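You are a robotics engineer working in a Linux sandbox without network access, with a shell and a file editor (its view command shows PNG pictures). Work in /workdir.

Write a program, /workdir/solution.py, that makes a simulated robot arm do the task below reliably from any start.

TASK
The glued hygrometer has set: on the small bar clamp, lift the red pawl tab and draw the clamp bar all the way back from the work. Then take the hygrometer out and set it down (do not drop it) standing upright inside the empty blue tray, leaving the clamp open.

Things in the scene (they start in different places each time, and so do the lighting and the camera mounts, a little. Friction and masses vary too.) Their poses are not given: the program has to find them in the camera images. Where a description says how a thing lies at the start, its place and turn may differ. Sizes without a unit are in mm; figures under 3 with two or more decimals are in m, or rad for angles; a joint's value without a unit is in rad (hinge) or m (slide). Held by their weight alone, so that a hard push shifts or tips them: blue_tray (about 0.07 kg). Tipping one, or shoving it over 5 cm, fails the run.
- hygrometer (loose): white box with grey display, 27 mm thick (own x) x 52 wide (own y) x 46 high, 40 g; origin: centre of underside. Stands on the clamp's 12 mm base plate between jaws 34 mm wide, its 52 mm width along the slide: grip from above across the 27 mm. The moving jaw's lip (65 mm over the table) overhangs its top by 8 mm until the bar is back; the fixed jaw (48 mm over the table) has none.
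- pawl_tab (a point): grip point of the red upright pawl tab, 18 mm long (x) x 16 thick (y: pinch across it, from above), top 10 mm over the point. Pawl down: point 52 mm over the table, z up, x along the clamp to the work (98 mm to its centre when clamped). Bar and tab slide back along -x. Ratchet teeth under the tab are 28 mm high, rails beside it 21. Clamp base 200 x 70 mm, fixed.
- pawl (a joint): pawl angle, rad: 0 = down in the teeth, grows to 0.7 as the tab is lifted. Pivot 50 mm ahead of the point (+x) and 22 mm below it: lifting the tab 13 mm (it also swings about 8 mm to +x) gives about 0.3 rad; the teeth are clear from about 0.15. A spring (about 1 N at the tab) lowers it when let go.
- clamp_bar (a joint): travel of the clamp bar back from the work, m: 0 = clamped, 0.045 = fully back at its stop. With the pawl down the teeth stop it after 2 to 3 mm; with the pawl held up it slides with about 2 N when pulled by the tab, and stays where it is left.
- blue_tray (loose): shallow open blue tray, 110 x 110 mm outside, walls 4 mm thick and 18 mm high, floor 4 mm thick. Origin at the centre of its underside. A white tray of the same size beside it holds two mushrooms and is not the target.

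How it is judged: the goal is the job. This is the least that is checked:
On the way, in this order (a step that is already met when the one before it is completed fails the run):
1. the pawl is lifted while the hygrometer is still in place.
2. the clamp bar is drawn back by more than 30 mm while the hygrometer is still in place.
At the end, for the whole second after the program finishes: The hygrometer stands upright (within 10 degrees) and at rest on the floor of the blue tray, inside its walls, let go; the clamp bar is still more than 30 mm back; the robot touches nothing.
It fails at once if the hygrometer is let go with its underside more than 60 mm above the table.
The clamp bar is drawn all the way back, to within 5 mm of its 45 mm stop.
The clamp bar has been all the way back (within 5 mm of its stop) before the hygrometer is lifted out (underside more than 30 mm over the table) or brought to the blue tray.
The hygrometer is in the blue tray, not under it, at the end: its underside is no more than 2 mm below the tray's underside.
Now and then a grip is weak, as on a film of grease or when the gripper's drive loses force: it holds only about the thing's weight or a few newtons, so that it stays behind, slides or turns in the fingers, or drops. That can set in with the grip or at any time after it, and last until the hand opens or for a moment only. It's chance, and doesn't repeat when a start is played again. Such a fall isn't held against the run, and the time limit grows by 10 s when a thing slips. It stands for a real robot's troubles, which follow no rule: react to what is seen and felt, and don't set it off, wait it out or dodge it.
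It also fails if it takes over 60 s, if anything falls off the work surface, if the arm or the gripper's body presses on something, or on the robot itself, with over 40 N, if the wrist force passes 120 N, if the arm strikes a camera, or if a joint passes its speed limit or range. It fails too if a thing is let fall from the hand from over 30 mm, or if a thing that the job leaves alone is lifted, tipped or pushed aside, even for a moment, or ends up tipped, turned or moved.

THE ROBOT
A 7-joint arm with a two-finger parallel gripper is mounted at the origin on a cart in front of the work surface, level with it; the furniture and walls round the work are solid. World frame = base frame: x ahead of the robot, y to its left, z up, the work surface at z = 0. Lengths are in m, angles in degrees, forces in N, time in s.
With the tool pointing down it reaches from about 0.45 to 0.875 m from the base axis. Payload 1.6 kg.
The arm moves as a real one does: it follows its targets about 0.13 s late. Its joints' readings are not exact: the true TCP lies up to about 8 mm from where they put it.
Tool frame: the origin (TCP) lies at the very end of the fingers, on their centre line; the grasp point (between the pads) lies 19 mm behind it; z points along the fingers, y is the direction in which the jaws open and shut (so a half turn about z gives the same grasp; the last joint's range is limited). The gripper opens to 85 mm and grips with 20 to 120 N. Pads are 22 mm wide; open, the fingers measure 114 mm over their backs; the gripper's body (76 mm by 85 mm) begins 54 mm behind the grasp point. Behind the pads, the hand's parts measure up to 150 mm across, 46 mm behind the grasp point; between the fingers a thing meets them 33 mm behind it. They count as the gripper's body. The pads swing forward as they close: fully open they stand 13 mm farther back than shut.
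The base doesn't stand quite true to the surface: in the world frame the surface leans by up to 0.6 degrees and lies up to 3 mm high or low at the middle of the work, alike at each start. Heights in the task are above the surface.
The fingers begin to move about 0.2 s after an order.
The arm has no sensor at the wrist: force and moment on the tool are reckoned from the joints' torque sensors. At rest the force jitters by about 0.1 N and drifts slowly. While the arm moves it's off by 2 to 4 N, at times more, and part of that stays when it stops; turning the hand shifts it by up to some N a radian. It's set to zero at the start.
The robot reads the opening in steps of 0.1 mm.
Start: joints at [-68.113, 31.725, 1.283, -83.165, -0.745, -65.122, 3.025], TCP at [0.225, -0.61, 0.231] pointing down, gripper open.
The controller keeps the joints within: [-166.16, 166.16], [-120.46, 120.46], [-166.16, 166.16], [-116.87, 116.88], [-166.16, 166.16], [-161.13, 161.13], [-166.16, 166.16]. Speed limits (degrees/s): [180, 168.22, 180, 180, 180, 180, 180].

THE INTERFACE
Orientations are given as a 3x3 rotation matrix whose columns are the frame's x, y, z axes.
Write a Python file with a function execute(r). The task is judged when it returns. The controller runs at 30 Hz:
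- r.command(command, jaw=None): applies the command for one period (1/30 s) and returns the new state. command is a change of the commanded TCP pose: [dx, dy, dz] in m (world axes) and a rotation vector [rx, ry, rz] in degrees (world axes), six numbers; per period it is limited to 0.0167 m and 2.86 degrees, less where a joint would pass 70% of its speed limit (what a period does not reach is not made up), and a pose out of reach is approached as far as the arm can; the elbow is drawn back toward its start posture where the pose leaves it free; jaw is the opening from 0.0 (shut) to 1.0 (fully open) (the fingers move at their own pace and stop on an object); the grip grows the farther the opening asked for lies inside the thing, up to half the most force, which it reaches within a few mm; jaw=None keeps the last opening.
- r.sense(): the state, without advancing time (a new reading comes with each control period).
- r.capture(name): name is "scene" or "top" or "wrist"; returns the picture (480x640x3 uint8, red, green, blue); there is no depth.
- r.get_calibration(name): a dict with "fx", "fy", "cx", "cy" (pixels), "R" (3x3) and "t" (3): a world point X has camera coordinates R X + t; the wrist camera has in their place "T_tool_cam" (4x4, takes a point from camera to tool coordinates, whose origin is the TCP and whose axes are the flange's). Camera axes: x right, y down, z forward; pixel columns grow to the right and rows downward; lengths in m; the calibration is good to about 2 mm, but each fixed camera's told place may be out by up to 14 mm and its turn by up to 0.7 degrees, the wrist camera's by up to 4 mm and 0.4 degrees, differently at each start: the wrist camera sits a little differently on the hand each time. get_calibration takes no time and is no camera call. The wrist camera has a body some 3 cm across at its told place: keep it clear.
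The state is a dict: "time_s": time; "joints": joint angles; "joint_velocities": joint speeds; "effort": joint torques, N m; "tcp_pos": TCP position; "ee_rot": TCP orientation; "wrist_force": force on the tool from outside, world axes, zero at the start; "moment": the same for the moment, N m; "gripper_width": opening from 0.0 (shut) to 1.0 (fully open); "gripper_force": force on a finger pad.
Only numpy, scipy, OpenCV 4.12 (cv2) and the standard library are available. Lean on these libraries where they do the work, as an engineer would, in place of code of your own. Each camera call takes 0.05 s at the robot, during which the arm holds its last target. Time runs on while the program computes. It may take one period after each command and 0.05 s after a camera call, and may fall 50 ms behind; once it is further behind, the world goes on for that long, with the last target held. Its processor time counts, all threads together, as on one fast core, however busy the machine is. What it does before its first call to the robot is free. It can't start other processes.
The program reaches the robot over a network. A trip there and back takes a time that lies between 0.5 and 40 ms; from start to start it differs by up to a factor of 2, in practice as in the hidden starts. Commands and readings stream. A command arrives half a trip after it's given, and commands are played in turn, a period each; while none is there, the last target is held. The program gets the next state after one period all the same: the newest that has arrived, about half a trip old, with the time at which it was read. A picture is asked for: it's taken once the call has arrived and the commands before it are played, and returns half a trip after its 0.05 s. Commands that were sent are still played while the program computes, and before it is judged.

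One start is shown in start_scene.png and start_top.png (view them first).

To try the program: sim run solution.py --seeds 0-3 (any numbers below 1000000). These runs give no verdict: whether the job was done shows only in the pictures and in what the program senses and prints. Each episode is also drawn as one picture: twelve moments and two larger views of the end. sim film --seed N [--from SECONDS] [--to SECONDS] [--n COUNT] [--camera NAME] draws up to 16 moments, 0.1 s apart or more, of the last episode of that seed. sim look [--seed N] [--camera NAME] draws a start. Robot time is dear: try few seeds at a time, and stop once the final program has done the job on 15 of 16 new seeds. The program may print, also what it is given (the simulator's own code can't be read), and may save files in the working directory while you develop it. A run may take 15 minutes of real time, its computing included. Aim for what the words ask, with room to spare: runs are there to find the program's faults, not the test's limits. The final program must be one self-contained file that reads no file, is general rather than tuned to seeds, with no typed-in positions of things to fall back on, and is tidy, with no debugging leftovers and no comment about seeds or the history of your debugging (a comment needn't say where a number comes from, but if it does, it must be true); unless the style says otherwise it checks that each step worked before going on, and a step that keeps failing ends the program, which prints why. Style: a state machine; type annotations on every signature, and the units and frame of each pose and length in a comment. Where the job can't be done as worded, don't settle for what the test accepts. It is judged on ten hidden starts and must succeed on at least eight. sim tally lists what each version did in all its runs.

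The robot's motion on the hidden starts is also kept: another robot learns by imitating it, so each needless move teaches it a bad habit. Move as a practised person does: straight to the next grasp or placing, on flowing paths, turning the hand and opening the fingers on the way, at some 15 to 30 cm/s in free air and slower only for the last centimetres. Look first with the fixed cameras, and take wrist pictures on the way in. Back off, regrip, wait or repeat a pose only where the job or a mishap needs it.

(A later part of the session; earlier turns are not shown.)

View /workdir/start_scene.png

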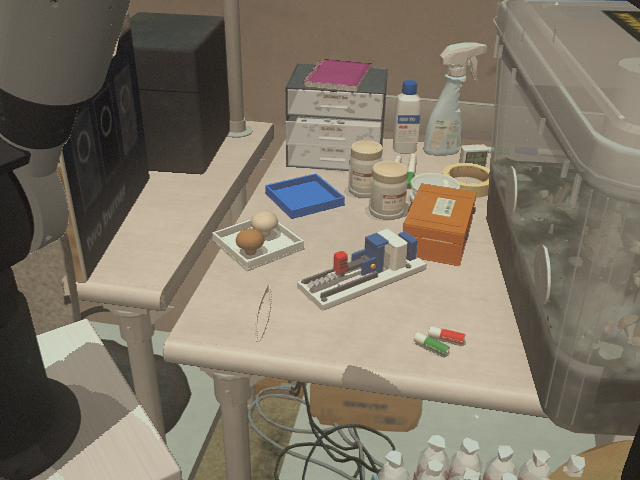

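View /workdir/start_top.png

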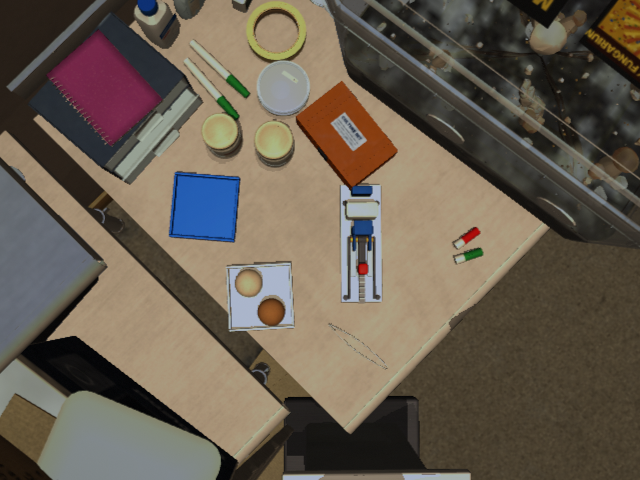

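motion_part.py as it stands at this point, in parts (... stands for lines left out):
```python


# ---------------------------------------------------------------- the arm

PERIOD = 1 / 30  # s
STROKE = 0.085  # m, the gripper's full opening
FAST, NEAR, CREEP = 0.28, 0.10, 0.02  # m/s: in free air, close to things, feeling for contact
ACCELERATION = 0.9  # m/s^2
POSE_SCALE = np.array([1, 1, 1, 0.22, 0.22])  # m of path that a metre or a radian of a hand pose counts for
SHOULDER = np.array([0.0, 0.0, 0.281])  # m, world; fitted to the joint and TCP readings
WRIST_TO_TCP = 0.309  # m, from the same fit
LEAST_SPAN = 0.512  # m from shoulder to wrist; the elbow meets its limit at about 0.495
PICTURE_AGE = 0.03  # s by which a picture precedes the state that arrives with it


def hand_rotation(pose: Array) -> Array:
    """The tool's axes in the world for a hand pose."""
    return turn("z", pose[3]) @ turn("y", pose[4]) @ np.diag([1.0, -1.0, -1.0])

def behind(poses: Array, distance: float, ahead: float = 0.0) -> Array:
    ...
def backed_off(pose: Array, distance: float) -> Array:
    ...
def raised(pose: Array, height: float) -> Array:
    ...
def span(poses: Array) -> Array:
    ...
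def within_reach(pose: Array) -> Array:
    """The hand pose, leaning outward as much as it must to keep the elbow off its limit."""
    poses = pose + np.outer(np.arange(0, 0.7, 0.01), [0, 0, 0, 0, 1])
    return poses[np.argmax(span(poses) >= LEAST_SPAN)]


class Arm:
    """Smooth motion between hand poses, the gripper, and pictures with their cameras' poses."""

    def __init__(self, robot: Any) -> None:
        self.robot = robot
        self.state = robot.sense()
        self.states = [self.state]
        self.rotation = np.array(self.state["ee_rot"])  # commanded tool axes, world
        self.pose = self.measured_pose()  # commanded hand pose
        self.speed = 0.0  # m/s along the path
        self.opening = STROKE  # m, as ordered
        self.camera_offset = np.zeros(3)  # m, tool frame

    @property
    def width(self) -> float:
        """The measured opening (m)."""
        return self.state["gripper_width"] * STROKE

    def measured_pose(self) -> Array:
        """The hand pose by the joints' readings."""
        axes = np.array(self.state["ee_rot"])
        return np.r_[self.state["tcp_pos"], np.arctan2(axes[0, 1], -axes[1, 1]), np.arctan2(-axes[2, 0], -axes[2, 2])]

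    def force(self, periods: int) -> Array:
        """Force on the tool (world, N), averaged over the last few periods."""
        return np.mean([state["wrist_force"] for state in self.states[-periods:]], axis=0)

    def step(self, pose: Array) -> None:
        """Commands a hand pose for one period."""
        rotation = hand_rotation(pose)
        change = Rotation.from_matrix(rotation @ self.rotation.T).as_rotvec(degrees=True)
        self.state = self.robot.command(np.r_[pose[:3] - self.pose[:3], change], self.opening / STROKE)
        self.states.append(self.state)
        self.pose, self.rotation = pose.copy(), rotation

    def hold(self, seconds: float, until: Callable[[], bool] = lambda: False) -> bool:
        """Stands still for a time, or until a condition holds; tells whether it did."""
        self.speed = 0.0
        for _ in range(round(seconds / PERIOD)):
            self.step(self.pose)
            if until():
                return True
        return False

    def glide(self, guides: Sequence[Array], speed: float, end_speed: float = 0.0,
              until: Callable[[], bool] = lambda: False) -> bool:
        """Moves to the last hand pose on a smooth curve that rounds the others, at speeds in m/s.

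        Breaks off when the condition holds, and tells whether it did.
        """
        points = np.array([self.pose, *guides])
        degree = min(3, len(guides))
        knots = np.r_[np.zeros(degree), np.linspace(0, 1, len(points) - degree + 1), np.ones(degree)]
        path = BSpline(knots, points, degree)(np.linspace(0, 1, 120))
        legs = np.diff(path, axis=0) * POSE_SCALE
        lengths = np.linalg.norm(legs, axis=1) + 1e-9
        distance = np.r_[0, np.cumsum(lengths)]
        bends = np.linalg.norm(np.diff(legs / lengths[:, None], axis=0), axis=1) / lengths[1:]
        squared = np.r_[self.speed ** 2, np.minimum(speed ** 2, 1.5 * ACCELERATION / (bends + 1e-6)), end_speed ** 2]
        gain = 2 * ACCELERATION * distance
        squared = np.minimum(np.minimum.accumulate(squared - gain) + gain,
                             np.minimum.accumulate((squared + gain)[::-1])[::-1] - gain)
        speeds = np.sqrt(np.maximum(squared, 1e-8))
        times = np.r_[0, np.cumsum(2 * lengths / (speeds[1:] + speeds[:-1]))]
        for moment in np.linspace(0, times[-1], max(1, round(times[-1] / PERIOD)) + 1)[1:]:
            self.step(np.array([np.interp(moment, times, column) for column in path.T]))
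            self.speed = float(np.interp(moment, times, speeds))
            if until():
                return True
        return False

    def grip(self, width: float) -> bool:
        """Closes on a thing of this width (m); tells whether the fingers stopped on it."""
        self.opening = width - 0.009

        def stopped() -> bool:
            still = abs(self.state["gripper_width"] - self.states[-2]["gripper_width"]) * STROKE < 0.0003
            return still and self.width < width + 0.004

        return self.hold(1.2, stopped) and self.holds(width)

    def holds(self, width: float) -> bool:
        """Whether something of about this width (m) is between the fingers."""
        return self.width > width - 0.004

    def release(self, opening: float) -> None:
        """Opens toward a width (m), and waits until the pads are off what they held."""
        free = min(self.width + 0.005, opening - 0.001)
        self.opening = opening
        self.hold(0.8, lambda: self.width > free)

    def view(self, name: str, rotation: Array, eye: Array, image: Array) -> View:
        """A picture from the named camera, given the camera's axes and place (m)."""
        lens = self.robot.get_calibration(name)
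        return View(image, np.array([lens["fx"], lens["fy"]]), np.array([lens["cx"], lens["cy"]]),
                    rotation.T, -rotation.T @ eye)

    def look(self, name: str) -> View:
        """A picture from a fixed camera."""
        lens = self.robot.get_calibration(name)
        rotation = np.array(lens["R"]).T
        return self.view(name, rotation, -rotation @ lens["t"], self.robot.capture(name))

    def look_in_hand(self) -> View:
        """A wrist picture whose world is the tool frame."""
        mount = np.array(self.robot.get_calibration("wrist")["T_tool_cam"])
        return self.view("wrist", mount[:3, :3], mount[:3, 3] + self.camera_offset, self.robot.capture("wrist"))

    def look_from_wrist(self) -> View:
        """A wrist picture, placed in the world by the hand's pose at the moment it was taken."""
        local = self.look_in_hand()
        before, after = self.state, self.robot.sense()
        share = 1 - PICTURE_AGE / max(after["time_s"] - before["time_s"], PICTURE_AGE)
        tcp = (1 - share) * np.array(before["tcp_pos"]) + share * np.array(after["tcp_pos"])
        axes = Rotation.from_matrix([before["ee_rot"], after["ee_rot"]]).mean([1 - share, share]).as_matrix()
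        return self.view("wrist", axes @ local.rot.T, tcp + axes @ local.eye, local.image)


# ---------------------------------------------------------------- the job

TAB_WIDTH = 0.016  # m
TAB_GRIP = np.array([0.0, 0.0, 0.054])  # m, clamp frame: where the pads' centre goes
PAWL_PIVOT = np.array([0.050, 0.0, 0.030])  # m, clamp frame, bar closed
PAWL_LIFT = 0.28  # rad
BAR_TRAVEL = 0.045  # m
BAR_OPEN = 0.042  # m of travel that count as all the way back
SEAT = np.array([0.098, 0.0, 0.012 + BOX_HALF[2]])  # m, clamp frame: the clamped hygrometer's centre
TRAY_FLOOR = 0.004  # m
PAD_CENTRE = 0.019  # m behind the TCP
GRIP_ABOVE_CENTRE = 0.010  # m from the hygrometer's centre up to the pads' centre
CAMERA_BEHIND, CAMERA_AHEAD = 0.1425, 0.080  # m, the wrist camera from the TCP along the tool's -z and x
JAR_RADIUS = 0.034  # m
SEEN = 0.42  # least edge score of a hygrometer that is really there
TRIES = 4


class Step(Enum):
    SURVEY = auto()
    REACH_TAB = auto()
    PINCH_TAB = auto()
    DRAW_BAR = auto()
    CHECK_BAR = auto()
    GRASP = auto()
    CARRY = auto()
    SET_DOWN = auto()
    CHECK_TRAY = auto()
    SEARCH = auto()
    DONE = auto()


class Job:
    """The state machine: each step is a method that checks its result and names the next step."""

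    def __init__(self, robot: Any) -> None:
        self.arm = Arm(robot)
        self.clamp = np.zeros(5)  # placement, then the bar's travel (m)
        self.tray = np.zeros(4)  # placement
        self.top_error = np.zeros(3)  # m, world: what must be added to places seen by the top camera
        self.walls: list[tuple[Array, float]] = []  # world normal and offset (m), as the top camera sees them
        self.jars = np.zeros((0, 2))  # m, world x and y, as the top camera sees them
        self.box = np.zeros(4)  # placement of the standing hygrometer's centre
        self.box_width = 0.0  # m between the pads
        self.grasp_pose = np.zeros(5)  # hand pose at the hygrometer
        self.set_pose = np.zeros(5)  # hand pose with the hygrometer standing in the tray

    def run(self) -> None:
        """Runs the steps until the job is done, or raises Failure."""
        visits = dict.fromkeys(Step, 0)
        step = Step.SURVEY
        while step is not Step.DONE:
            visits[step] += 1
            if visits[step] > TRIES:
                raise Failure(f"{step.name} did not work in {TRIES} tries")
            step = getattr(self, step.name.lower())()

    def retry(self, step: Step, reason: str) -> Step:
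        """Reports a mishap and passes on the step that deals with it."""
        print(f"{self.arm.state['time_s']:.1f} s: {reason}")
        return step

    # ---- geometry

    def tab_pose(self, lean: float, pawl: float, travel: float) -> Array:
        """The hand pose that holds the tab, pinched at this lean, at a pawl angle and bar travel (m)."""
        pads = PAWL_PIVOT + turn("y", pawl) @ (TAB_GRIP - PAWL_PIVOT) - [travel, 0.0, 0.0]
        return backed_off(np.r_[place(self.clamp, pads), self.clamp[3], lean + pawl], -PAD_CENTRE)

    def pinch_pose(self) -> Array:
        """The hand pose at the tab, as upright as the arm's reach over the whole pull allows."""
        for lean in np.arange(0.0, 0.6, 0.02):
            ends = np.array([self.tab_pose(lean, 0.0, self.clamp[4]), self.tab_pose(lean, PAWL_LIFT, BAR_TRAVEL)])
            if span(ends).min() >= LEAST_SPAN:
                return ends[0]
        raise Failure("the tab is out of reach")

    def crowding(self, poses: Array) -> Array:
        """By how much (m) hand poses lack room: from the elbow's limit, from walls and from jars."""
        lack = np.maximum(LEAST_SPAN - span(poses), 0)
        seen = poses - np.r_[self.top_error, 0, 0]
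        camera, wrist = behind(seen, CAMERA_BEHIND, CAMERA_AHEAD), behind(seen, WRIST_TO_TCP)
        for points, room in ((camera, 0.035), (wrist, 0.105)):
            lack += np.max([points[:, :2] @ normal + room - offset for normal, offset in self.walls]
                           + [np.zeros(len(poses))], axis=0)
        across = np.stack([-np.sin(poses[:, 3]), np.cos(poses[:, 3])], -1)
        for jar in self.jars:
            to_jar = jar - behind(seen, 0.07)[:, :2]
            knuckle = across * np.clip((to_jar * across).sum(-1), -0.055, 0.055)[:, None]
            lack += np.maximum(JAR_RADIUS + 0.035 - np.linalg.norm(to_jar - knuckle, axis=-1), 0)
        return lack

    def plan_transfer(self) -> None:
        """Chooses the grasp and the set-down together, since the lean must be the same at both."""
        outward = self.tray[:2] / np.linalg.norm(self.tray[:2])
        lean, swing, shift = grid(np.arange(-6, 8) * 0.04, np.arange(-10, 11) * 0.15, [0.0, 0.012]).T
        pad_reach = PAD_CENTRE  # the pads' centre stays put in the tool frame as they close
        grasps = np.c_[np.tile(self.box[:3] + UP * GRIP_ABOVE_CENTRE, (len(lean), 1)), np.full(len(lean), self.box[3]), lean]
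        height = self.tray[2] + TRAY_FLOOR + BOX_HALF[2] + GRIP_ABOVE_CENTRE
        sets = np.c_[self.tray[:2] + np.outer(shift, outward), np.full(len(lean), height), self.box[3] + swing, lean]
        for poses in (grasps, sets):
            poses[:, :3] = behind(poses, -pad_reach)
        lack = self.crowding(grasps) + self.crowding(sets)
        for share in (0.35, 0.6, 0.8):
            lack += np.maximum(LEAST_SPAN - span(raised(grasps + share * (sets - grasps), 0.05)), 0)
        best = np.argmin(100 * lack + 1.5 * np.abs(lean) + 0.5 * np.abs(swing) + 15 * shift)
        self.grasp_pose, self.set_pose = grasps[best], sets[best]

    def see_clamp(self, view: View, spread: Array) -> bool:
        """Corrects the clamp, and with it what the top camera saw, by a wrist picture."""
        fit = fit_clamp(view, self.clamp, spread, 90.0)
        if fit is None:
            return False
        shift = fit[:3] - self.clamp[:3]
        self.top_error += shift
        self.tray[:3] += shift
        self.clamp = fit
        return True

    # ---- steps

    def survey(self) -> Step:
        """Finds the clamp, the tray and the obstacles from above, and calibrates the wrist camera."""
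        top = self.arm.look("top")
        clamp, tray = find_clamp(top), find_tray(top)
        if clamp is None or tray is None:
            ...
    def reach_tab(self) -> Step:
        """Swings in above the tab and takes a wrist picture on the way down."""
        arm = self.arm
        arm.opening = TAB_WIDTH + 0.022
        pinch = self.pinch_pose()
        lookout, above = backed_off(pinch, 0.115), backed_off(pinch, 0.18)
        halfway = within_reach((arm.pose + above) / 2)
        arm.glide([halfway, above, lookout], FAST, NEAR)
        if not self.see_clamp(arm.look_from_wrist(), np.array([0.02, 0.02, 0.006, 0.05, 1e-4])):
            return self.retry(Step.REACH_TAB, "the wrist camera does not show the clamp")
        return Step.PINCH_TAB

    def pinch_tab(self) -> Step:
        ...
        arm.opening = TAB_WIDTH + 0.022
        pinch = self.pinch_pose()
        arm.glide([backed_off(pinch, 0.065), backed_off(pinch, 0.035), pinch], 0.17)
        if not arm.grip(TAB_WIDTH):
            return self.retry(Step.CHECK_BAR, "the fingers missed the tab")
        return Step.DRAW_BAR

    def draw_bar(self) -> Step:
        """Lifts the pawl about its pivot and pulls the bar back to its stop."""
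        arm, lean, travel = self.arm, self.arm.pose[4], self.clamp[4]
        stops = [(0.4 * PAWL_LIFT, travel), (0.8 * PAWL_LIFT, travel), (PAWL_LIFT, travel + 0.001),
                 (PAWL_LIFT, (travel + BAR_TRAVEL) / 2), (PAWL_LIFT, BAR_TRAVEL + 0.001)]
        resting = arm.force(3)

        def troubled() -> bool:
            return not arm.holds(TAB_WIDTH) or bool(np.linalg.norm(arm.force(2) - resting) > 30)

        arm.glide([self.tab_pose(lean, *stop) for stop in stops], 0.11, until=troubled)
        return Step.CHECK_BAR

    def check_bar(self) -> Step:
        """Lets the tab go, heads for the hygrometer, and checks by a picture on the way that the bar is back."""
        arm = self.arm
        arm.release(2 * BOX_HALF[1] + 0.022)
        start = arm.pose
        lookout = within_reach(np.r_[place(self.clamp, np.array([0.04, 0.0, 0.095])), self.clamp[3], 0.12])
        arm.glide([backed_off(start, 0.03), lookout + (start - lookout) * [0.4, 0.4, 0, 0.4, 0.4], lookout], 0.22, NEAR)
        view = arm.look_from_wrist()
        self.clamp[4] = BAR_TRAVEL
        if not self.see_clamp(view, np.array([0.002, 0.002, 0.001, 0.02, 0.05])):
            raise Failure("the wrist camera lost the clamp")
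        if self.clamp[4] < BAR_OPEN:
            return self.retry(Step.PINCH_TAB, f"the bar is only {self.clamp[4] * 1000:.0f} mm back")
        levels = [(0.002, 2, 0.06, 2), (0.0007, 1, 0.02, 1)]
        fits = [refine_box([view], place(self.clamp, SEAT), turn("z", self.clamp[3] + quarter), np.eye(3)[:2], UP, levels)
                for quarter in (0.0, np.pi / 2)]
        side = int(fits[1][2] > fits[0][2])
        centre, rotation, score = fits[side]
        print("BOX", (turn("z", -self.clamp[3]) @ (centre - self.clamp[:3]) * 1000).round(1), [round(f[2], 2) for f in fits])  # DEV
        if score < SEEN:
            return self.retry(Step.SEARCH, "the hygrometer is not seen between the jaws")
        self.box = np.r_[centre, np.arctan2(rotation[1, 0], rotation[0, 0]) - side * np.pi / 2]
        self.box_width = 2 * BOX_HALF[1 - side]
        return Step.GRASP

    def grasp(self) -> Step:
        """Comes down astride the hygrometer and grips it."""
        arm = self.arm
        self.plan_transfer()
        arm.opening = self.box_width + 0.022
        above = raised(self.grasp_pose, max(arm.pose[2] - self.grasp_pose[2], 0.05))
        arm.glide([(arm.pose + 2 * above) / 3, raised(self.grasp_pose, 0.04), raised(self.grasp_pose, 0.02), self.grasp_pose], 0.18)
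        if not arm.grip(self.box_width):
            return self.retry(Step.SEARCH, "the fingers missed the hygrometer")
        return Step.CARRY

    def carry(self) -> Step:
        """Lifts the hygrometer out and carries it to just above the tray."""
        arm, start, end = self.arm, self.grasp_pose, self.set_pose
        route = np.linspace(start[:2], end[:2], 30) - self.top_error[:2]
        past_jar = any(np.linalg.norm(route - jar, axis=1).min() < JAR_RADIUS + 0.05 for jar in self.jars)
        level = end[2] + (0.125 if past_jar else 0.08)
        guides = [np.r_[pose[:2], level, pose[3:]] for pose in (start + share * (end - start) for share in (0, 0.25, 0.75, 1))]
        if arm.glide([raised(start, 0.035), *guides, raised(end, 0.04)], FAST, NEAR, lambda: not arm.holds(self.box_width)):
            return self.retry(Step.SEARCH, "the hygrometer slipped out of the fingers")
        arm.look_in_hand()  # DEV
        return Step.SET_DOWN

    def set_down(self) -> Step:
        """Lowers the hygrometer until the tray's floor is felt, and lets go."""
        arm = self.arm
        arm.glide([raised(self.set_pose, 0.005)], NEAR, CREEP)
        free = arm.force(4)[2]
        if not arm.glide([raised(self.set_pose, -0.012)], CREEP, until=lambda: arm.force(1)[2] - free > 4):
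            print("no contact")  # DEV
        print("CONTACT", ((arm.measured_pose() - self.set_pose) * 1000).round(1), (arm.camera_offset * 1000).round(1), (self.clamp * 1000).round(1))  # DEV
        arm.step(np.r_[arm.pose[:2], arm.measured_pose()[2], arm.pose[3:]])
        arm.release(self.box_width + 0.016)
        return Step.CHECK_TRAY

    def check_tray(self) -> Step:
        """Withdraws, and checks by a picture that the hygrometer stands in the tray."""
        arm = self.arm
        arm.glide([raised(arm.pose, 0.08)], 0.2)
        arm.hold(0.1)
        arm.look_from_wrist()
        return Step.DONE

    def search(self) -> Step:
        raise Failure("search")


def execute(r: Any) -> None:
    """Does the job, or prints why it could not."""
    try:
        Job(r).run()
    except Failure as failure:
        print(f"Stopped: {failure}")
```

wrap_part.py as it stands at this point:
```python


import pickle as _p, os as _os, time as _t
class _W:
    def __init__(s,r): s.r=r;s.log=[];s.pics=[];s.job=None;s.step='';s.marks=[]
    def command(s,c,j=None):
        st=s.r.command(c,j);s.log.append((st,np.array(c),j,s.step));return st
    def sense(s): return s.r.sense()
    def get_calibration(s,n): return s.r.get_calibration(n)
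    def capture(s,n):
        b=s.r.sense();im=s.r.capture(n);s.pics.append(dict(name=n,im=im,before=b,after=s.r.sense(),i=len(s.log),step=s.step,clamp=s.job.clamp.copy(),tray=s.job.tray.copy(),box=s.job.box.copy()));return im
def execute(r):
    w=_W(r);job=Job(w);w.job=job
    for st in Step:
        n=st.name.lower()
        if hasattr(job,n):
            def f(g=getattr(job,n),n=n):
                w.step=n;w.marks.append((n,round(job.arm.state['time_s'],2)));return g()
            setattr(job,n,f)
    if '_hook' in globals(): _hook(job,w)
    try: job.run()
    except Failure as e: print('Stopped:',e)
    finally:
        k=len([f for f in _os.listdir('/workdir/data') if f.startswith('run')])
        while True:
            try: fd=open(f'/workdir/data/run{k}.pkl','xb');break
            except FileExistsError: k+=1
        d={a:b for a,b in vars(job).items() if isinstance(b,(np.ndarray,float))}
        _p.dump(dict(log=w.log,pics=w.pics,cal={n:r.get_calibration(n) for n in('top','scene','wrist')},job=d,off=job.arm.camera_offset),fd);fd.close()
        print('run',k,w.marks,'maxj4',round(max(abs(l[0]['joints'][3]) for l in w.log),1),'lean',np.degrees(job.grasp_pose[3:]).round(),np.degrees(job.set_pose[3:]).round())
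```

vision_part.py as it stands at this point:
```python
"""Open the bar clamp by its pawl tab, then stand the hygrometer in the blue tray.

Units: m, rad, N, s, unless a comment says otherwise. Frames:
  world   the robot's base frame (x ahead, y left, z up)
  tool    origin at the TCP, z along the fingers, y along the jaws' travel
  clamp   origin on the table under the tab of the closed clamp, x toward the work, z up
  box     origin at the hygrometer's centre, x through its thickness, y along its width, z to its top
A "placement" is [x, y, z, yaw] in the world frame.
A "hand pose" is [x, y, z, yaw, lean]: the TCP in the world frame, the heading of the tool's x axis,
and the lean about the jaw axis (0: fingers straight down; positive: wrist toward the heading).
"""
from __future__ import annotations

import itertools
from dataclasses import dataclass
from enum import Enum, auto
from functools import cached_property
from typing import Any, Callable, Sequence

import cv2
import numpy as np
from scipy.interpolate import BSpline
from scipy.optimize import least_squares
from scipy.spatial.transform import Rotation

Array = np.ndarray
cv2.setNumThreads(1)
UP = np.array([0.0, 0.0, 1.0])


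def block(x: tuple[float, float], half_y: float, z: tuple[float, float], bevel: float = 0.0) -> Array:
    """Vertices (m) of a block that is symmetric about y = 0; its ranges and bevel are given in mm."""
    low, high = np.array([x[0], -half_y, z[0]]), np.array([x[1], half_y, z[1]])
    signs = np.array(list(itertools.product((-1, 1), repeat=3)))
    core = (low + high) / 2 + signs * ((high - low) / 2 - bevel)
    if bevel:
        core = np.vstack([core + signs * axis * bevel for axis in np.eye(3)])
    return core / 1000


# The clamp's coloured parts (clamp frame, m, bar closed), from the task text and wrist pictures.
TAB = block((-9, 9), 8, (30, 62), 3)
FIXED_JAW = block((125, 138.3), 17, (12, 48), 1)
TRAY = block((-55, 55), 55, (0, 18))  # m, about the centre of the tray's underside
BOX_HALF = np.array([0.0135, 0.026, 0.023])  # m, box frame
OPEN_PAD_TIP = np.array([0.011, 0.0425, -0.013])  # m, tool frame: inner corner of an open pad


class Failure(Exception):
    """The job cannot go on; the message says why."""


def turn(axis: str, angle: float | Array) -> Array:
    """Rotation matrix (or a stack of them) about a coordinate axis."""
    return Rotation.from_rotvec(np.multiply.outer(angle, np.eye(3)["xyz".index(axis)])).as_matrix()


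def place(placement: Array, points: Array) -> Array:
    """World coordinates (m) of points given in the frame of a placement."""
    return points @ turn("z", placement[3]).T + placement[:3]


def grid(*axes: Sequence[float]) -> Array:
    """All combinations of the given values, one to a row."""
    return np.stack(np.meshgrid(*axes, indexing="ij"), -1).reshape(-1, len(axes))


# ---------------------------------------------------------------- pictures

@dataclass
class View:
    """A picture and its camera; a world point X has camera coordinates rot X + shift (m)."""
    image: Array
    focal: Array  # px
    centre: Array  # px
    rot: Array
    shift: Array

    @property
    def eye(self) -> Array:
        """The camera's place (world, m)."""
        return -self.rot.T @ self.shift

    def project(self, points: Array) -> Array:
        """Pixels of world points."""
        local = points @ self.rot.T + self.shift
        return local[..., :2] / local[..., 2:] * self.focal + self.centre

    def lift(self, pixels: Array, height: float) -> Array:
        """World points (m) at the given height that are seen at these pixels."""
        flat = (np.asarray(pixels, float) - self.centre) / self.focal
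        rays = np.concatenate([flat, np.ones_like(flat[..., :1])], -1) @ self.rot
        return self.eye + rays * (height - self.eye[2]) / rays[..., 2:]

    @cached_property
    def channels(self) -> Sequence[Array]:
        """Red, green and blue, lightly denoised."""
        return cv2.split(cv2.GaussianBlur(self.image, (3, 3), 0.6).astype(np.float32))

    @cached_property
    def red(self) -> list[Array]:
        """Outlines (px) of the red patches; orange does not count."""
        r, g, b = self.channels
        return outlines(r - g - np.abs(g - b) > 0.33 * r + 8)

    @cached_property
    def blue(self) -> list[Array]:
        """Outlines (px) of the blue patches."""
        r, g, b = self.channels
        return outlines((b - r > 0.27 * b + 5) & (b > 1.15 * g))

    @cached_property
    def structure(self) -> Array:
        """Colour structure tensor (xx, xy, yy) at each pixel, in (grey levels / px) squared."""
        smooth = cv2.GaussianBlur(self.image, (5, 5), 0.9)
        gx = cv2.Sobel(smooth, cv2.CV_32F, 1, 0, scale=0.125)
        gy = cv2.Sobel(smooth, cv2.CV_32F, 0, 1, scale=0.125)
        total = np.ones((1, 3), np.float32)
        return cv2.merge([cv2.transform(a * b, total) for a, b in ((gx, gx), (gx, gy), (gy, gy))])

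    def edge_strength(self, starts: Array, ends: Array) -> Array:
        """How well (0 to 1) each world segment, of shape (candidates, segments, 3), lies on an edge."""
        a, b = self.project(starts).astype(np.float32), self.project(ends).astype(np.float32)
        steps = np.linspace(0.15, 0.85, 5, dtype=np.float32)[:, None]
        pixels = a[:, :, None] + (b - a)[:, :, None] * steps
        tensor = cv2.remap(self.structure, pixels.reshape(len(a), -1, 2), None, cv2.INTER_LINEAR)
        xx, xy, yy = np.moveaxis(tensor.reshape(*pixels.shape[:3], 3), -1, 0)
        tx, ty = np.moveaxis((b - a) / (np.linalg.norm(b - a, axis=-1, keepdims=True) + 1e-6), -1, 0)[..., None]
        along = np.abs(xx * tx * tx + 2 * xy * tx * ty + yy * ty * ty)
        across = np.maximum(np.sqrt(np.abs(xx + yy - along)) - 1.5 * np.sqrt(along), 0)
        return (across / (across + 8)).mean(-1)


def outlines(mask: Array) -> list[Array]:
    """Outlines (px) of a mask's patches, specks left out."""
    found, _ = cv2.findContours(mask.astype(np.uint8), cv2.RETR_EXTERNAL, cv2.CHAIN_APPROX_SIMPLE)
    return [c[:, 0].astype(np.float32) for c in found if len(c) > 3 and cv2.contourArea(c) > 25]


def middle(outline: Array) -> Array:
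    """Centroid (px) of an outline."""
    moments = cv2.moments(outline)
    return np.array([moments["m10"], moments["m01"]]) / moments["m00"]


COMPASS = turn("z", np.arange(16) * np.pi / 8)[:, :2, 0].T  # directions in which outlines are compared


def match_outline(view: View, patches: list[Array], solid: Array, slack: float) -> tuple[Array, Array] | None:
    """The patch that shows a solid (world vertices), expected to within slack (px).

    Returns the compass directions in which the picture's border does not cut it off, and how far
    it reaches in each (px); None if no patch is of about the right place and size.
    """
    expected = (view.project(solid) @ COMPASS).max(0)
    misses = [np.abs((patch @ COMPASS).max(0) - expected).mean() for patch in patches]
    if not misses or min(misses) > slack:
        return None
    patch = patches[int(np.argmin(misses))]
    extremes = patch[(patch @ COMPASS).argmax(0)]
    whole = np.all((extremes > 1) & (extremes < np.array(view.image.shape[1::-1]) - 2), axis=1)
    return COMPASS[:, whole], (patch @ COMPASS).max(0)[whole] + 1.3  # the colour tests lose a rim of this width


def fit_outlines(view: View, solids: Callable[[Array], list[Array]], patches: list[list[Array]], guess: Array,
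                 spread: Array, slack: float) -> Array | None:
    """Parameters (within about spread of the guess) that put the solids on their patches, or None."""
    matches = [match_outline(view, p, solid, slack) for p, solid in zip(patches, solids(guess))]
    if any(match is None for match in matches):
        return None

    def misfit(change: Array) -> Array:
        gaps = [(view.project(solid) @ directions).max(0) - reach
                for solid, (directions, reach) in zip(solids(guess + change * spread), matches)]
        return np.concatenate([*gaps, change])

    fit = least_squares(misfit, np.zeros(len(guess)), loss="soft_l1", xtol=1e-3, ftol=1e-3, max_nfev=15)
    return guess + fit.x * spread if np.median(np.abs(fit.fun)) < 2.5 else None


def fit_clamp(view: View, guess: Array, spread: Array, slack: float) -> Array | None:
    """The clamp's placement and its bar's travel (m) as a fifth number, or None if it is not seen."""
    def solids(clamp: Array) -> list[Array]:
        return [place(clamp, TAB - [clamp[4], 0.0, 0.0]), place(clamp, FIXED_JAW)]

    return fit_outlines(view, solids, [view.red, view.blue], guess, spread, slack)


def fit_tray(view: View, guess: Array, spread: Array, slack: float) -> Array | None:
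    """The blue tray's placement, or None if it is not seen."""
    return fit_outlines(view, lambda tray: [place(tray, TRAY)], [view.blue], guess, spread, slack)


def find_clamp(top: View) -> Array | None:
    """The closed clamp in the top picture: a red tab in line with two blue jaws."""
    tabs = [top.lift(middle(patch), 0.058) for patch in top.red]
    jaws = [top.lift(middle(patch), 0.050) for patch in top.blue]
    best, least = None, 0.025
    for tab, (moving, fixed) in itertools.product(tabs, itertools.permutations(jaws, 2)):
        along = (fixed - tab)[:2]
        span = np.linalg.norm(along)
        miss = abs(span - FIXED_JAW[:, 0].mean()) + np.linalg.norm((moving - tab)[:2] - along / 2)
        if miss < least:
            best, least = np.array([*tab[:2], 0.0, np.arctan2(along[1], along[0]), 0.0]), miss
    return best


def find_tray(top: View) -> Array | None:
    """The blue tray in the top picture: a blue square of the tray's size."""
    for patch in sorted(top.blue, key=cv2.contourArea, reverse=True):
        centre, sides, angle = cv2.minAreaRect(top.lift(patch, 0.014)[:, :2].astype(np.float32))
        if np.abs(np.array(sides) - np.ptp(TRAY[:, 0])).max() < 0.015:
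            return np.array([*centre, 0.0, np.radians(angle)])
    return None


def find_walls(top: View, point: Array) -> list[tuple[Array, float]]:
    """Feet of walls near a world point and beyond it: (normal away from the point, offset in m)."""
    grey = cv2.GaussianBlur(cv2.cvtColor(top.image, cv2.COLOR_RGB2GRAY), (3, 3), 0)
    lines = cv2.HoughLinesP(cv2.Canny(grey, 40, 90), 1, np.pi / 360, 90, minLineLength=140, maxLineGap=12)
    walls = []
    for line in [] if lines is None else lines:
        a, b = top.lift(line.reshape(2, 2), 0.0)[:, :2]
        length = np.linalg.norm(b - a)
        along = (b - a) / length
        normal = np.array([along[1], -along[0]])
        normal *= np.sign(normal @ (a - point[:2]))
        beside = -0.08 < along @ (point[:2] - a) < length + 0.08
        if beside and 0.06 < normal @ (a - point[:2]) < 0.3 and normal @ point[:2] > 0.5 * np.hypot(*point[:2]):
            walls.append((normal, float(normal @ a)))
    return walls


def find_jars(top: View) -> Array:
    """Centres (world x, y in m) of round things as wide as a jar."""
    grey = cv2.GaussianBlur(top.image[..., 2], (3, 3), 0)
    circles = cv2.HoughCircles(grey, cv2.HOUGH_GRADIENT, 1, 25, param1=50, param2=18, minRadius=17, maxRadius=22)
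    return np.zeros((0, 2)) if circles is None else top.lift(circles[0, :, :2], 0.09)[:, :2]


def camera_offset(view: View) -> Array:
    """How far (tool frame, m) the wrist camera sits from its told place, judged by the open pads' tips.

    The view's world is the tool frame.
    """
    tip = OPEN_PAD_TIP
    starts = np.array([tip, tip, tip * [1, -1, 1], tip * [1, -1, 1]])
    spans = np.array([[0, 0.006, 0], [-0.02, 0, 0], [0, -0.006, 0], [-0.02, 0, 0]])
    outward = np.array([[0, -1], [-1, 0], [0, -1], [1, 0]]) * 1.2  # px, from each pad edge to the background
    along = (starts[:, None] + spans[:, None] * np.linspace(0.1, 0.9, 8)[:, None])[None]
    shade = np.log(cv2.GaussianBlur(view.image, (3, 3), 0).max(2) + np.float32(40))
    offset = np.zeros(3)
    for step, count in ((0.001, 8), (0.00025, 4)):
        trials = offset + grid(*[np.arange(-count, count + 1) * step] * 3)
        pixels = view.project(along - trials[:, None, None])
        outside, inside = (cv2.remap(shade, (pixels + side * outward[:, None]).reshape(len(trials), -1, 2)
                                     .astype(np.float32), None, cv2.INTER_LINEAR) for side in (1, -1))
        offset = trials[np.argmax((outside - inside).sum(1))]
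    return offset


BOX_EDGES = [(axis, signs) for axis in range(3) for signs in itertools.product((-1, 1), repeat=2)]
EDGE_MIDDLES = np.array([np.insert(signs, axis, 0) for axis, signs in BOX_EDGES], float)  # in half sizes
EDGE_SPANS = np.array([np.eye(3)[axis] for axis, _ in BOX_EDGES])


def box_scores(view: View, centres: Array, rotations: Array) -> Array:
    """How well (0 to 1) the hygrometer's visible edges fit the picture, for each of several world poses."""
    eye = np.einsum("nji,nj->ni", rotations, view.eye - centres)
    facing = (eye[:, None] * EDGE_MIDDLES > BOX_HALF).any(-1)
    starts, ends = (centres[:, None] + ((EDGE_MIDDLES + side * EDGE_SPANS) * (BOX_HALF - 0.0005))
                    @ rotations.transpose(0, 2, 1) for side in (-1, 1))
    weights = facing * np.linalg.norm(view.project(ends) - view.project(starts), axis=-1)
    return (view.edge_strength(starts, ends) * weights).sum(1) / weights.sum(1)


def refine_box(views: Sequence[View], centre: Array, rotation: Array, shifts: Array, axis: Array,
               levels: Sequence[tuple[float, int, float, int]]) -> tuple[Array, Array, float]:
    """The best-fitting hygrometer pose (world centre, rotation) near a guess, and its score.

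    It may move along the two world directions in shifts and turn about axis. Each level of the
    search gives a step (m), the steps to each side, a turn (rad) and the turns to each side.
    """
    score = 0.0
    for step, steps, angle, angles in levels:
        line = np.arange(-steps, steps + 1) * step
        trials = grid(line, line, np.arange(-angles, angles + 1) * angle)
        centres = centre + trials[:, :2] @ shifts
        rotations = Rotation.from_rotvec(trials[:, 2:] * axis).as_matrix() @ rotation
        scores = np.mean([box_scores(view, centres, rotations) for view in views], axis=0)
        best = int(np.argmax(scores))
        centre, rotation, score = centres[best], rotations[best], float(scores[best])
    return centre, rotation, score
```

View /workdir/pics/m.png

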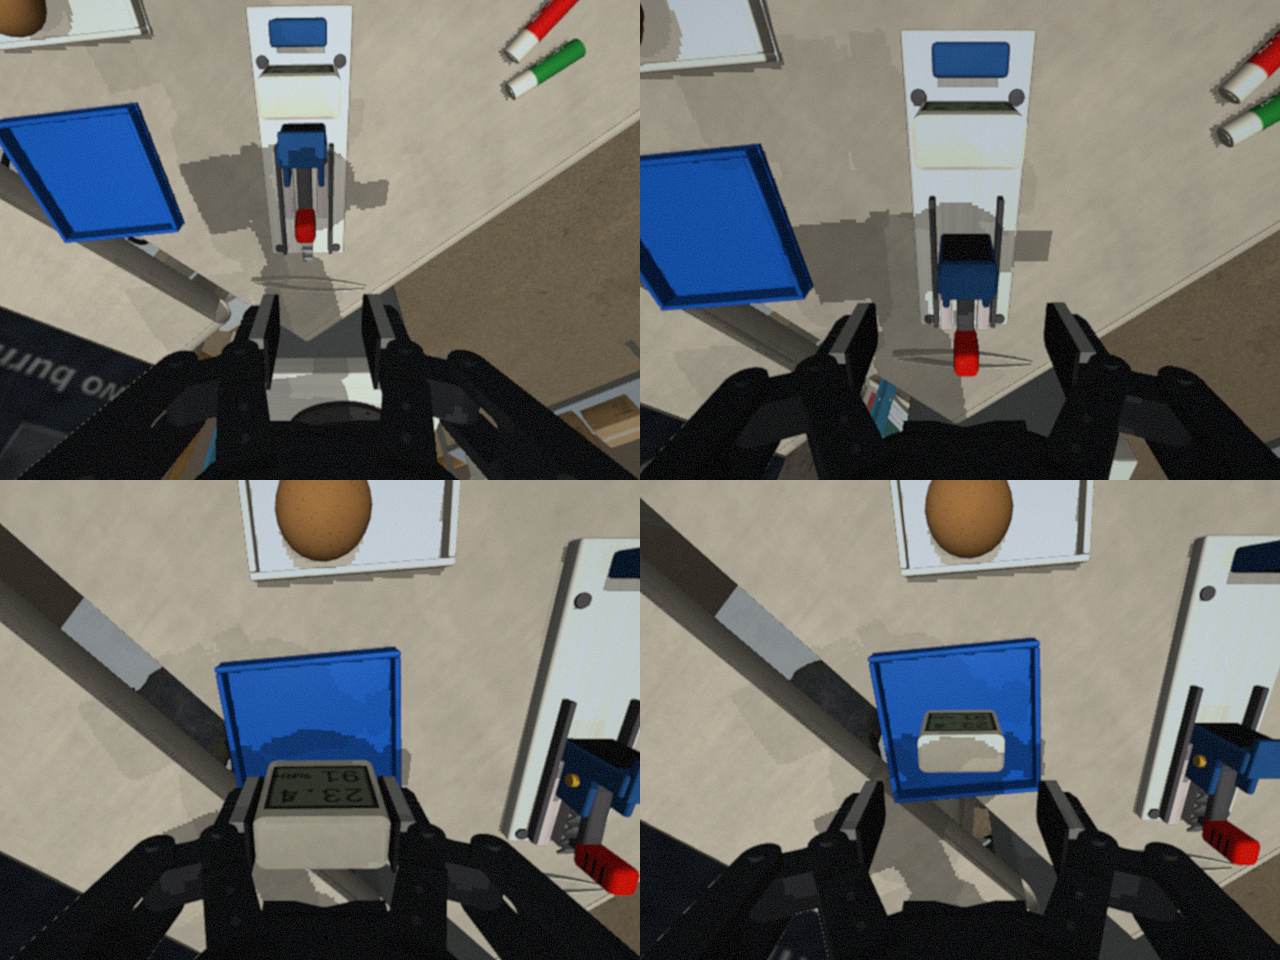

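```bash
cd /workdir; python3 - <<'E'
s=open('motion_part.py').read()
def rep(a,b):
    global s
    assert s.count(a)==1,a
    s=s.replace(a,b)
def between(a,b,new):
    global s
    i=s.index(a);j=s.index(b,i);s=s[:i]+new+s[j:]
rep("PICTURE_AGE = 0.03 ","PICTURE_AGE = 0.05 ")
rep("0.28, 0.10, 0.02 ","0.28, 0.10, 0.013 ")
rep('''    def grip(self''','''    def give_way(self) -> None:
        """Takes the target back to where the hand is, so that it stops pushing."""
        goal = self.measured_pose()
        periods = int(np.linalg.norm((goal - self.pose) * POSE_SCALE) / 0.008) + 1
        for pose in np.linspace(self.pose, goal, periods + 1)[1:]:
            self.step(pose)
        self.speed = 0.0

    def grip(self''')
between("    def draw_bar","    def check_bar",'''    def draw_bar(self) -> Step:
        """Lifts the pawl about its pivot and pulls the bar back until its stop is felt."""
        arm, lean, travel = self.arm, self.arm.pose[4], self.clamp[4]
        forward = turn("z", self.clamp[3])[:, 0]
        near_stop = max(BAR_TRAVEL - 0.002, travel + 0.001)
        guides = [(0.4 * PAWL_LIFT, travel), (0.8 * PAWL_LIFT, travel), (PAWL_LIFT, travel + 0.001),
                  (PAWL_LIFT, (travel + near_stop) / 2), (PAWL_LIFT, near_stop)]
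        resting = arm.force(2) @ forward

        def resisted(limit: float) -> bool:
            return not arm.holds(TAB_WIDTH) or arm.force(1) @ forward - resting > limit

        broke_off = arm.glide([self.tab_pose(lean, *guide) for guide in guides], 0.08, 0.025, lambda: resisted(16))
        at_stop = not broke_off and arm.glide([self.tab_pose(lean, PAWL_LIFT, BAR_TRAVEL + 0.012)], 0.025,
                                              until=lambda: resisted(8))
        self.stop_felt = at_stop and arm.holds(TAB_WIDTH)
        arm.opening = TAB_WIDTH + 0.022
        if not self.stop_felt:
            arm.give_way()
        return Step.CHECK_BAR

''')
between("    def check_bar","    def grasp",'''    def check_bar(self) -> Step:
        """Lets the tab go, heads for the hygrometer, and checks by a picture on the way that the bar is back."""
        arm = self.arm
        arm.release(2 * BOX_HALF[1] + 0.022)
        start = arm.pose
        lookout = within_reach(np.r_[place(self.clamp, np.array([0.04, 0.0, 0.095])), self.clamp[3], 0.12])
        arm.glide([backed_off(start, 0.03), lookout + (start - lookout) * [0.4, 0.4, 0, 0.4, 0.4], lookout], FAST, NEAR)
        view = arm.look_from_wrist()
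        self.clamp[4] = BAR_TRAVEL * 2 / 3
        old = self.clamp.copy()  # DEV
        if not self.see_clamp(view, np.array([0.002, 0.002, 0.0005, 0.02, 0.05])):
            raise Failure("the wrist camera lost the clamp")
        print("BAR", self.stop_felt, (self.clamp[4] * 1000).round(1), ((self.clamp - old)[:4] * 1000).round(1))  # DEV
        if self.clamp[4] < (BAR_TRAVEL - 0.003 if self.stop_felt else BAR_TRAVEL):
            self.clamp[4] = max(self.clamp[4], 0.0)
            return self.retry(Step.PINCH_TAB, f"the bar is only {self.clamp[4] * 1000:.0f} mm back")
        seat = place(self.clamp, SEAT)
        fits = [refine_box(view, seat, turn("z", self.clamp[3] + quarter), LEVEL, UP, NEARBY)
                for quarter in (0.0, np.pi / 2)]
        centre, rotation, score = max(fits, key=lambda fit: fit[2])
        print("BOX", (turn("z", -self.clamp[3]) @ (centre - self.clamp[:3]) * 1000).round(1), round(np.degrees(np.arctan2(rotation[1,0],rotation[0,0])-self.clamp[3]),1), [round(f[2], 2) for f in fits])  # DEV
        if score < SEEN:
            return self.lost("the hygrometer is not seen between the jaws", raised(lookout, 0.03))
        self.aim_at(centre, rotation)
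        return Step.GRASP

''')
rep('''            return self.retry(Step.SEARCH, "the fingers missed the hygrometer")''','''            return self.lost("the fingers missed the hygrometer", self.grasp_pose)''')
between("    def carry","def execute",'''    def carry(self) -> Step:
        """Lifts the hygrometer out and carries it to just above the tray."""
        arm, start, end = self.arm, self.grasp_pose, self.set_pose
        route = np.linspace(start[:2], end[:2], 30) - self.top_error[:2]
        past_jar = any(np.linalg.norm(route - jar, axis=1).min() < JAR_RADIUS + 0.05 for jar in self.jars)
        level = end[2] + (0.125 if past_jar else 0.08)
        guides = [start + share * (end - start) for share in (0, 0.25, 0.75, 1)]
        guides = [raised(start, 0.035), *(raised(pose, level - pose[2]) for pose in guides), raised(end, 0.04)]
        if arm.glide(guides, FAST, NEAR, lambda: not arm.holds(self.box_width)):
            return self.lost("the hygrometer slipped out of the fingers", arm.measured_pose())
        return Step.SET_DOWN

    def set_down(self) -> Step:
        """Sees how the hygrometer sits in the hand, lowers it until the floor is felt, and lets go."""
        arm, axes = self.arm, hand_rotation(self.grasp_pose)
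        gripped = axes.T @ (self.box_centre - self.grasp_pose[:3]), axes.T @ self.box_rotation
        centre, rotation, score = box_in_hand(arm.look_in_hand(), *gripped)
        tipped = Rotation.from_matrix(rotation @ gripped[1].T).as_rotvec()[1]
        print("HAND", ((centre - gripped[0]) * 1000).round(1), round(np.degrees(tipped), 1), round(score, 2))  # DEV
        if score < SEEN and arm.state["gripper_force"] < 1:
            return self.lost("the hygrometer is not in the hand", arm.pose, (arm.pose + self.grasp_pose) / 2, self.grasp_pose)
        goal = self.set_pose
        if score >= SEEN and (abs(tipped) > 0.12 or np.linalg.norm(centre - gripped[0]) > 0.004):
            self.report("the hygrometer has shifted in the fingers")
            spot = goal[:3] + hand_rotation(goal) @ gripped[0]
            goal = within_reach(goal + [0, 0, 0, 0, np.clip(tipped, -0.6, 0.6)])
            depth = np.abs((hand_rotation(goal) @ rotation)[2]) @ BOX_HALF
            goal[:3] = spot + UP * (depth - BOX_HALF[2]) - hand_rotation(goal) @ centre
        free = arm.force(6)[2]

        def ended() -> bool:
            return arm.force(1)[2] - free > 5 or not arm.holds(self.box_width)

        if not arm.glide([raised(goal, 0.015), raised(goal, 0.0045)], NEAR, CREEP, ended):
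            arm.glide([raised(goal, -0.009)], CREEP, until=ended)
        print("CONTACT", ((arm.measured_pose() - goal) * 1000).round(1), (arm.camera_offset * 1000).round(1), (self.clamp * 1000).round(1))  # DEV
        self.box_centre = goal[:3] + hand_rotation(goal) @ centre
        self.box_rotation = turn("z", goal[3] - self.grasp_pose[3]) @ self.box_rotation
        arm.opening = self.box_width + 0.016
        arm.give_way()
        arm.release(self.box_width + 0.016)
        return Step.CHECK_TRAY

    def check_tray(self) -> Step:
        """Withdraws, and checks by a picture that the hygrometer stands in the tray."""
        arm = self.arm
        arm.glide([raised(arm.pose, 0.085)], 0.2)
        view = arm.look_from_wrist()
        self.see_tray(view)
        guess = np.r_[self.box_centre[:2], self.tray[2] + TRAY_FLOOR + BOX_HALF[2]]
        centre, rotation, score = refine_box(view, guess, self.box_rotation, LEVEL, UP, NEARBY)
        print("END", ((centre - guess) * 1000).round(1), ((centre - self.tray[:3]) * 1000).round(1), round(score, 2))  # DEV
        if score < SEEN or not self.in_tray(centre, rotation):
            return self.lost("the hygrometer is not seen standing where it was put", arm.pose)
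        return Step.DONE

    def search(self) -> Step:
        """Looks for the hygrometer from above the places where it may have been lost."""
        arm = self.arm
        arm.release(2 * BOX_HALF[1] + 0.022)
        for spot in self.spots:
            lookout = within_reach(raised(spot, self.clamp[2] + 0.13 - spot[2]))
            arm.glide([raised(arm.pose, 0.6 * (lookout[2] - arm.pose[2])), lookout], 0.2)
            view = arm.look_from_wrist()
            self.see_tray(view)
            centre, rotation, score = find_box(view, spot[:2], self.ground)
            print("FOUND", (centre * 1000).round(1), rotation.round(2).tolist(), round(score, 2))  # DEV
            if score < SEEN:
                continue
            if abs(rotation[2, 2]) < 0.9:
                raise Failure("the hygrometer has fallen over, and this program cannot right it")
            if self.in_tray(centre, rotation):
                return Step.DONE
            self.aim_at(centre, rotation)
            return Step.GRASP
        raise Failure("the hygrometer is not to be found standing near where it was lost")


''')
rep('''    def retry(self, step: Step, reason: str) -> Step:
        """Reports a mishap and passes on the step that deals with it."""
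        print(f"{self.arm.state['time_s']:.1f} s: {reason}")
        return step
''','''    def report(self, mishap: str) -> None:
        """Prints a mishap with its time."""
        print(f"{self.arm.state['time_s']:.1f} s: {mishap}")

    def retry(self, step: Step, mishap: str) -> Step:
        """Reports a mishap and passes on the step that deals with it."""
        self.report(mishap)
        return step

    def lost(self, mishap: str, *spots: Array) -> Step:
        """Starts a search for the hygrometer under these hand poses."""
        self.spots = spots
        self.arm.speed = 0.0
        return self.retry(Step.SEARCH, mishap)
''')
rep('''        self.box = np.zeros(4)  # placement of the standing hygrometer's centre
''','''        self.stop_felt = False  # whether the last pull ended against the bar's stop
        self.box_centre = np.zeros(3)  # m, world
        self.box_rotation = np.eye(3)  # the hygrometer's axes, world
        self.box_heading = 0.0  # the hand's yaw for gripping it
        self.spots: Sequence[Array] = ()  # hand poses under which a lost hygrometer may be
''')
between("        outward = self.tray[:2] /","        lack = self.crowding(grasps)",'''        outward = self.tray[:2] / np.linalg.norm(self.tray[:2])
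        lean, swing, shift = grid(np.arange(-6, 8) * 0.04, np.arange(-10, 11) * 0.15, [0.0, 0.012]).T
        each = np.ones(len(lean))
        grasps = np.c_[np.outer(each, self.box_centre), each * self.box_heading, lean]
        height = self.tray[2] + TRAY_FLOOR + BOX_HALF[2]
        sets = np.c_[self.tray[:2] + np.outer(shift, outward), each * height, self.box_heading + swing, lean]
        for poses in (grasps, sets):
            poses[:, :3] = behind(poses, -PAD_CENTRE) + UP * GRIP_ABOVE_CENTRE
''')
rep('''    # ---- steps
''','''    def see_tray(self, view: View) -> None:
        """Corrects the tray by a wrist picture, if that shows it."""
        fit = fit_tray(view, self.tray, np.array([0.005, 0.005, 0.001, 0.05]), 20.0)
        if fit is not None:
            self.tray = fit

    def aim_at(self, centre: Array, rotation: Array) -> None:
        """Takes a standing hygrometer's world pose, and picks the grip that needs the least turning."""
        yaw = np.arctan2(rotation[1, 0], rotation[0, 0])
        quarters = round((self.arm.pose[3] - yaw) / (np.pi / 2))
        self.box_centre, self.box_rotation = centre, rotation
        self.box_heading = yaw + quarters * np.pi / 2
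        self.box_width = 2 * BOX_HALF[1 - quarters % 2]

    def ground(self, points: Array) -> Array:
        """Height (world, m) of what a thing rests on at these world x, y: clamp base, tray floor or table."""
        in_clamp = (points - self.clamp[:2]) @ turn("z", self.clamp[3])[:2, :2]
        in_tray = (points - self.tray[:2]) @ turn("z", self.tray[3])[:2, :2]
        on_base = np.all(np.abs(in_clamp - BASE.mean(0)[:2]) < np.ptp(BASE, axis=0)[:2] / 2, axis=1)
        on_floor = np.all(np.abs(in_tray) < TRAY_INSIDE, axis=1)
        return np.select([on_base, on_floor], [self.clamp[2] + BASE[:, 2].max(), self.tray[2] + TRAY_FLOOR], self.clamp[2])

    def in_tray(self, centre: Array, rotation: Array) -> bool:
        """Whether the hygrometer, at this world pose, is inside the tray's walls."""
        to_tray = turn("z", -self.tray[3])
        reach = np.abs(to_tray @ (centre - self.tray[:3])) + np.abs(to_tray @ rotation) @ BOX_HALF
        return bool(np.all(reach[:2] < TRAY_INSIDE + 0.002))

    # ---- steps
''')
rep("BAR_OPEN = 0.042  # m of travel that count as all the way back\n","")
rep("TRAY_FLOOR = 0.004  # m\n","BASE = block((-56, 144), 35, (0, 12))  # m, clamp frame\nTRAY_FLOOR = 0.004  # m\nTRAY_INSIDE = 0.051  # m from the tray's centre to its walls\n")
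rep("SEEN = 0.42  # least edge score of a hygrometer that is really there\n","")
rep("arm.glide([halfway, above, lookout], FAST, NEAR)","arm.glide([halfway, above, backed_off(pinch, 0.14), lookout], FAST, NEAR)")
rep("backed_off(pinch, 0.115), backed_off(pinch, 0.18)","backed_off(pinch, 0.10), backed_off(pinch, 0.18)")
open('motion_part.py','w').write(s)

s=open('vision_part.py').read()
s=s[:s.index("def refine_box")]+'''SEEN = 0.42  # least edge score of a hygrometer that is really there
LEVEL = np.eye(3)[:2]
NEARBY = [(0.002, 2, 0.06, 2), (0.0007, 1, 0.02, 1)]  # search levels for a pose known to a few mm


def refine_box(view: View, centre: Array, rotation: Array, shifts: Array, axis: Array,
               levels: Sequence[tuple[float, int, float, int]]) -> tuple[Array, Array, float]:
    """The best-fitting hygrometer pose (centre in m and axes, in the view's world) near a guess, and its score.

    It may move along the two directions in shifts and turn about axis. Each level of the search
    gives a step (m), the steps to each side, a turn (rad) and the turns to each side.
    """
    score = 0.0
    for step, steps, angle, angles in levels:
        line = np.arange(-steps, steps + 1) * step
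        trials = grid(line, line, np.arange(-angles, angles + 1) * angle)
        centres = centre + trials[:, :2] @ shifts
        rotations = Rotation.from_rotvec(trials[:, 2:] * axis).as_matrix() @ rotation
        scores = box_scores(view, centres, rotations)
        best = int(np.argmax(scores))
        centre, rotation, score = centres[best], rotations[best], float(scores[best])
    return centre, rotation, score


def box_in_hand(view: View, centre: Array, rotation: Array) -> tuple[Array, Array, float]:
    """The held hygrometer's pose (tool frame, m) and score, given the pose in which it was gripped."""
    shifts, axis = np.eye(3)[[0, 2]], np.eye(3)[1]
    fit = refine_box(view, centre, rotation, shifts, axis, [(0.0015, 2, 0.04, 1), (0.0005, 1, 0.02, 1)])
    if fit[2] > SEEN + 0.1:
        return fit
    slid = refine_box(view.halved(), centre + [0, 0, 0.012], rotation, shifts, axis, [(0.0015, 11, 0.08, 9)])
    return max(fit, refine_box(view, *slid[:2], shifts, axis, [(0.0007, 2, 0.025, 2)]), key=lambda f: f[2])


def find_box(view: View, near: Array, ground: Callable[[Array], Array]) -> tuple[Array, Array, float]:
    """The world pose (m) and score of the hygrometer resting on any face within 8 cm of a world x, y."""
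    coarse = view.halved()
    darkest = cv2.erode(view.image.min(2), np.ones((15, 15), np.uint8))
    spots = near + grid(*[np.arange(-0.08, 0.08, 0.003)] * 2)
    yaws = turn("z", np.arange(18) * np.pi / 18)
    fits = [(np.r_[near, 0.0], np.eye(3), 0.0)]
    for resting in (np.eye(3), turn("x", np.pi / 2), turn("y", np.pi / 2)):
        half_height = np.abs(resting[2]) @ BOX_HALF
        centres = np.c_[spots, ground(spots) + half_height]
        tops = view.project(centres + UP * half_height).astype(np.float32)
        # Its upper face is pale, unless that is the display.
        pale = cv2.remap(darkest, tops[None], None, cv2.INTER_NEAREST)[0] > (50 if half_height > 0.02 else 0)
        centres = centres[pale]
        if len(centres):
            scores = np.array([box_scores(coarse, centres, np.tile(yaw @ resting, (len(centres), 1, 1))) for yaw in yaws])
            for yaw, spot in zip(*np.unravel_index(np.argsort(-scores, axis=None)[:8], scores.shape)):
                fits.append(refine_box(view, centres[spot], yaws[yaw] @ resting, LEVEL, UP, NEARBY))
    return max(fits, key=lambda fit: fit[2])
'''
rep('''    @cached_property
    def channels''','''    def halved(self) -> View:
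        """The same view at half the resolution."""
        return View(cv2.pyrDown(self.image), self.focal / 2, self.centre / 2, self.rot, self.shift)

    @cached_property
    def channels''')
open('vision_part.py','w').write(s)
E
sed -i 's/,box=s.job.box.copy()/,box=s.job.box_centre.copy(),boxR=s.job.box_rotation.copy()/' wrap_part.py
cat vision_part.py motion_part.py wrap_part.py > dev.py; sim run dev.py --seeds 0-2; sim run dev.py --seeds 113
```

```text
seed 0: ran (9.2 s, 0.47 s of it while the program computed)
  peaks (forces smoothed over 0.04 s; joint_speed as a share of its limit): {'wrist_N': 13.58, 'joint_speed': 0.19}
  printed:
    BAR True 48.8 [ 0.9 -1.2  0.   1.9]
    BOX [98.7  1.7 35. ] 0.0 [0.4, 0.21]
    6.9 s: the hygrometer is not seen between the jaws
    FOUND [472.3  -2.6  22.4] [[0.0, -0.91, 0.42], [0.0, 0.42, 0.91], [-1.0, 0.0, 0.0]] 0.56
    Stopped: the hygrometer has fallen over, and this program cannot right it
    run 1 [('survey', 0.0), ('reach_tab', 0.0), ('pinch_tab', 2.98), ('draw_bar', 4.2), ('check_bar', 5.9), ('search', 6.87)] maxj4 114.4 lean [0. 0.] [0. 0.]
seed 1: ran (13.02 s)
  peaks (forces smoothed over 0.04 s; joint_speed as a share of its limit): {'wrist_N': 15.26, 'joint_speed': 0.17}
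  printed:
    BAR True 49.9 [-0.3 -0.3 -0.2 -0.2]
    BOX [98.5 -0.9 35. ] 0.0 [0.6, 0.23]
    HAND [-1.5  0.   3.5] 1.1 0.68
    CONTACT [ 0.2  0.7  2.   0.4 -1.2] [3.3 3.  2.5] [488.8  27.4  -3.8 272.5  49.9]
    END [0.7 0.7 0. ] [-4.6 -0.3 27. ] 0.78
    run 2 [('survey', 0.0), ('reach_tab', 0.0), ('pinch_tab', 3.32), ('draw_bar', 4.54), ('check_bar', 6.28), ('grasp', 7.21), ('carry', 8.43), ('set_down', 9.9), ('check_tray', 11.03)] maxj4 115.0 lean [16.  0.] [16.  0.]
seed 2: ran (12.88 s)
  peaks (forces smoothed over 0.04 s; joint_speed as a share of its limit): {'wrist_N': 28.64, 'joint_speed': 0.22}
  printed:
    BAR True 49.4 [ 0.6 -0.2 -0.2 -0.7]
    BOX [98.   1.5 35. ] -1.1 [0.61, 0.22]
    HAND [-2.   0.   3.5] 0.0 0.77
    9.6 s: the hygrometer has shifted in the fingers
    CONTACT [ 0.1  0.3 -1.2  0.1  0.5] [ 4.5 -0.2  1.8] [ 445.6   -4.2   -3.9 -466.    49.4]
    END [ 1.3 -0.7  0. ] [-0.6  0.1 27. ] 0.79
    run 3 [('survey', 0.0), ('reach_tab', 0.0), ('pinch_tab', 2.94), ('draw_bar', 4.17), ('check_bar', 5.87), ('grasp', 6.87), ('carry', 8.06), ('set_down', 9.59), ('check_tray', 10.88)] maxj4 114.4 lean [-28.   5.] [-28.   5.]
seed 0 drawn, picture: /workdir/pics/film_13_0.png
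seed 1 drawn, picture: /workdir/pics/film_13_1.png
seed 2 drawn, picture: /workdir/pics/film_13_2.png
3 run
seed 113: ran (13.15 s)
  peaks (forces smoothed over 0.04 s; joint_speed as a share of its limit): {'wrist_N': 17.32, 'joint_speed': 0.25}
  printed:
    BAR True 48.0 [ 0.6 -0.  -0.1  3.5]
    BOX [98.7  1.7 35. ] 0.0 [0.63, 0.22]
    HAND [-3.5  0.   3.5] -1.1 0.69
    9.9 s: the hygrometer has shifted in the fingers
    CONTACT [-0.   0.9 -0.5  1.5 -0.9] [-2.  0.  2.] [ 487.2 -105.6   -4.  -377.2   48. ]
    END [ 1.3 -0.7  0. ] [-1.7 -3.4 27. ] 0.76
    run 4 [('survey', 0.0), ('reach_tab', 0.0), ('pinch_tab', 2.71), ('draw_bar', 3.93), ('check_bar', 5.63), ('grasp', 6.53), ('carry', 7.93), ('set_down', 9.9), ('check_tray', 11.16)] maxj4 114.9 lean [-22. -11.] [-22. -11.]
seed 113 drawn, picture: /workdir/pics/film_14_113.png
1 run
```

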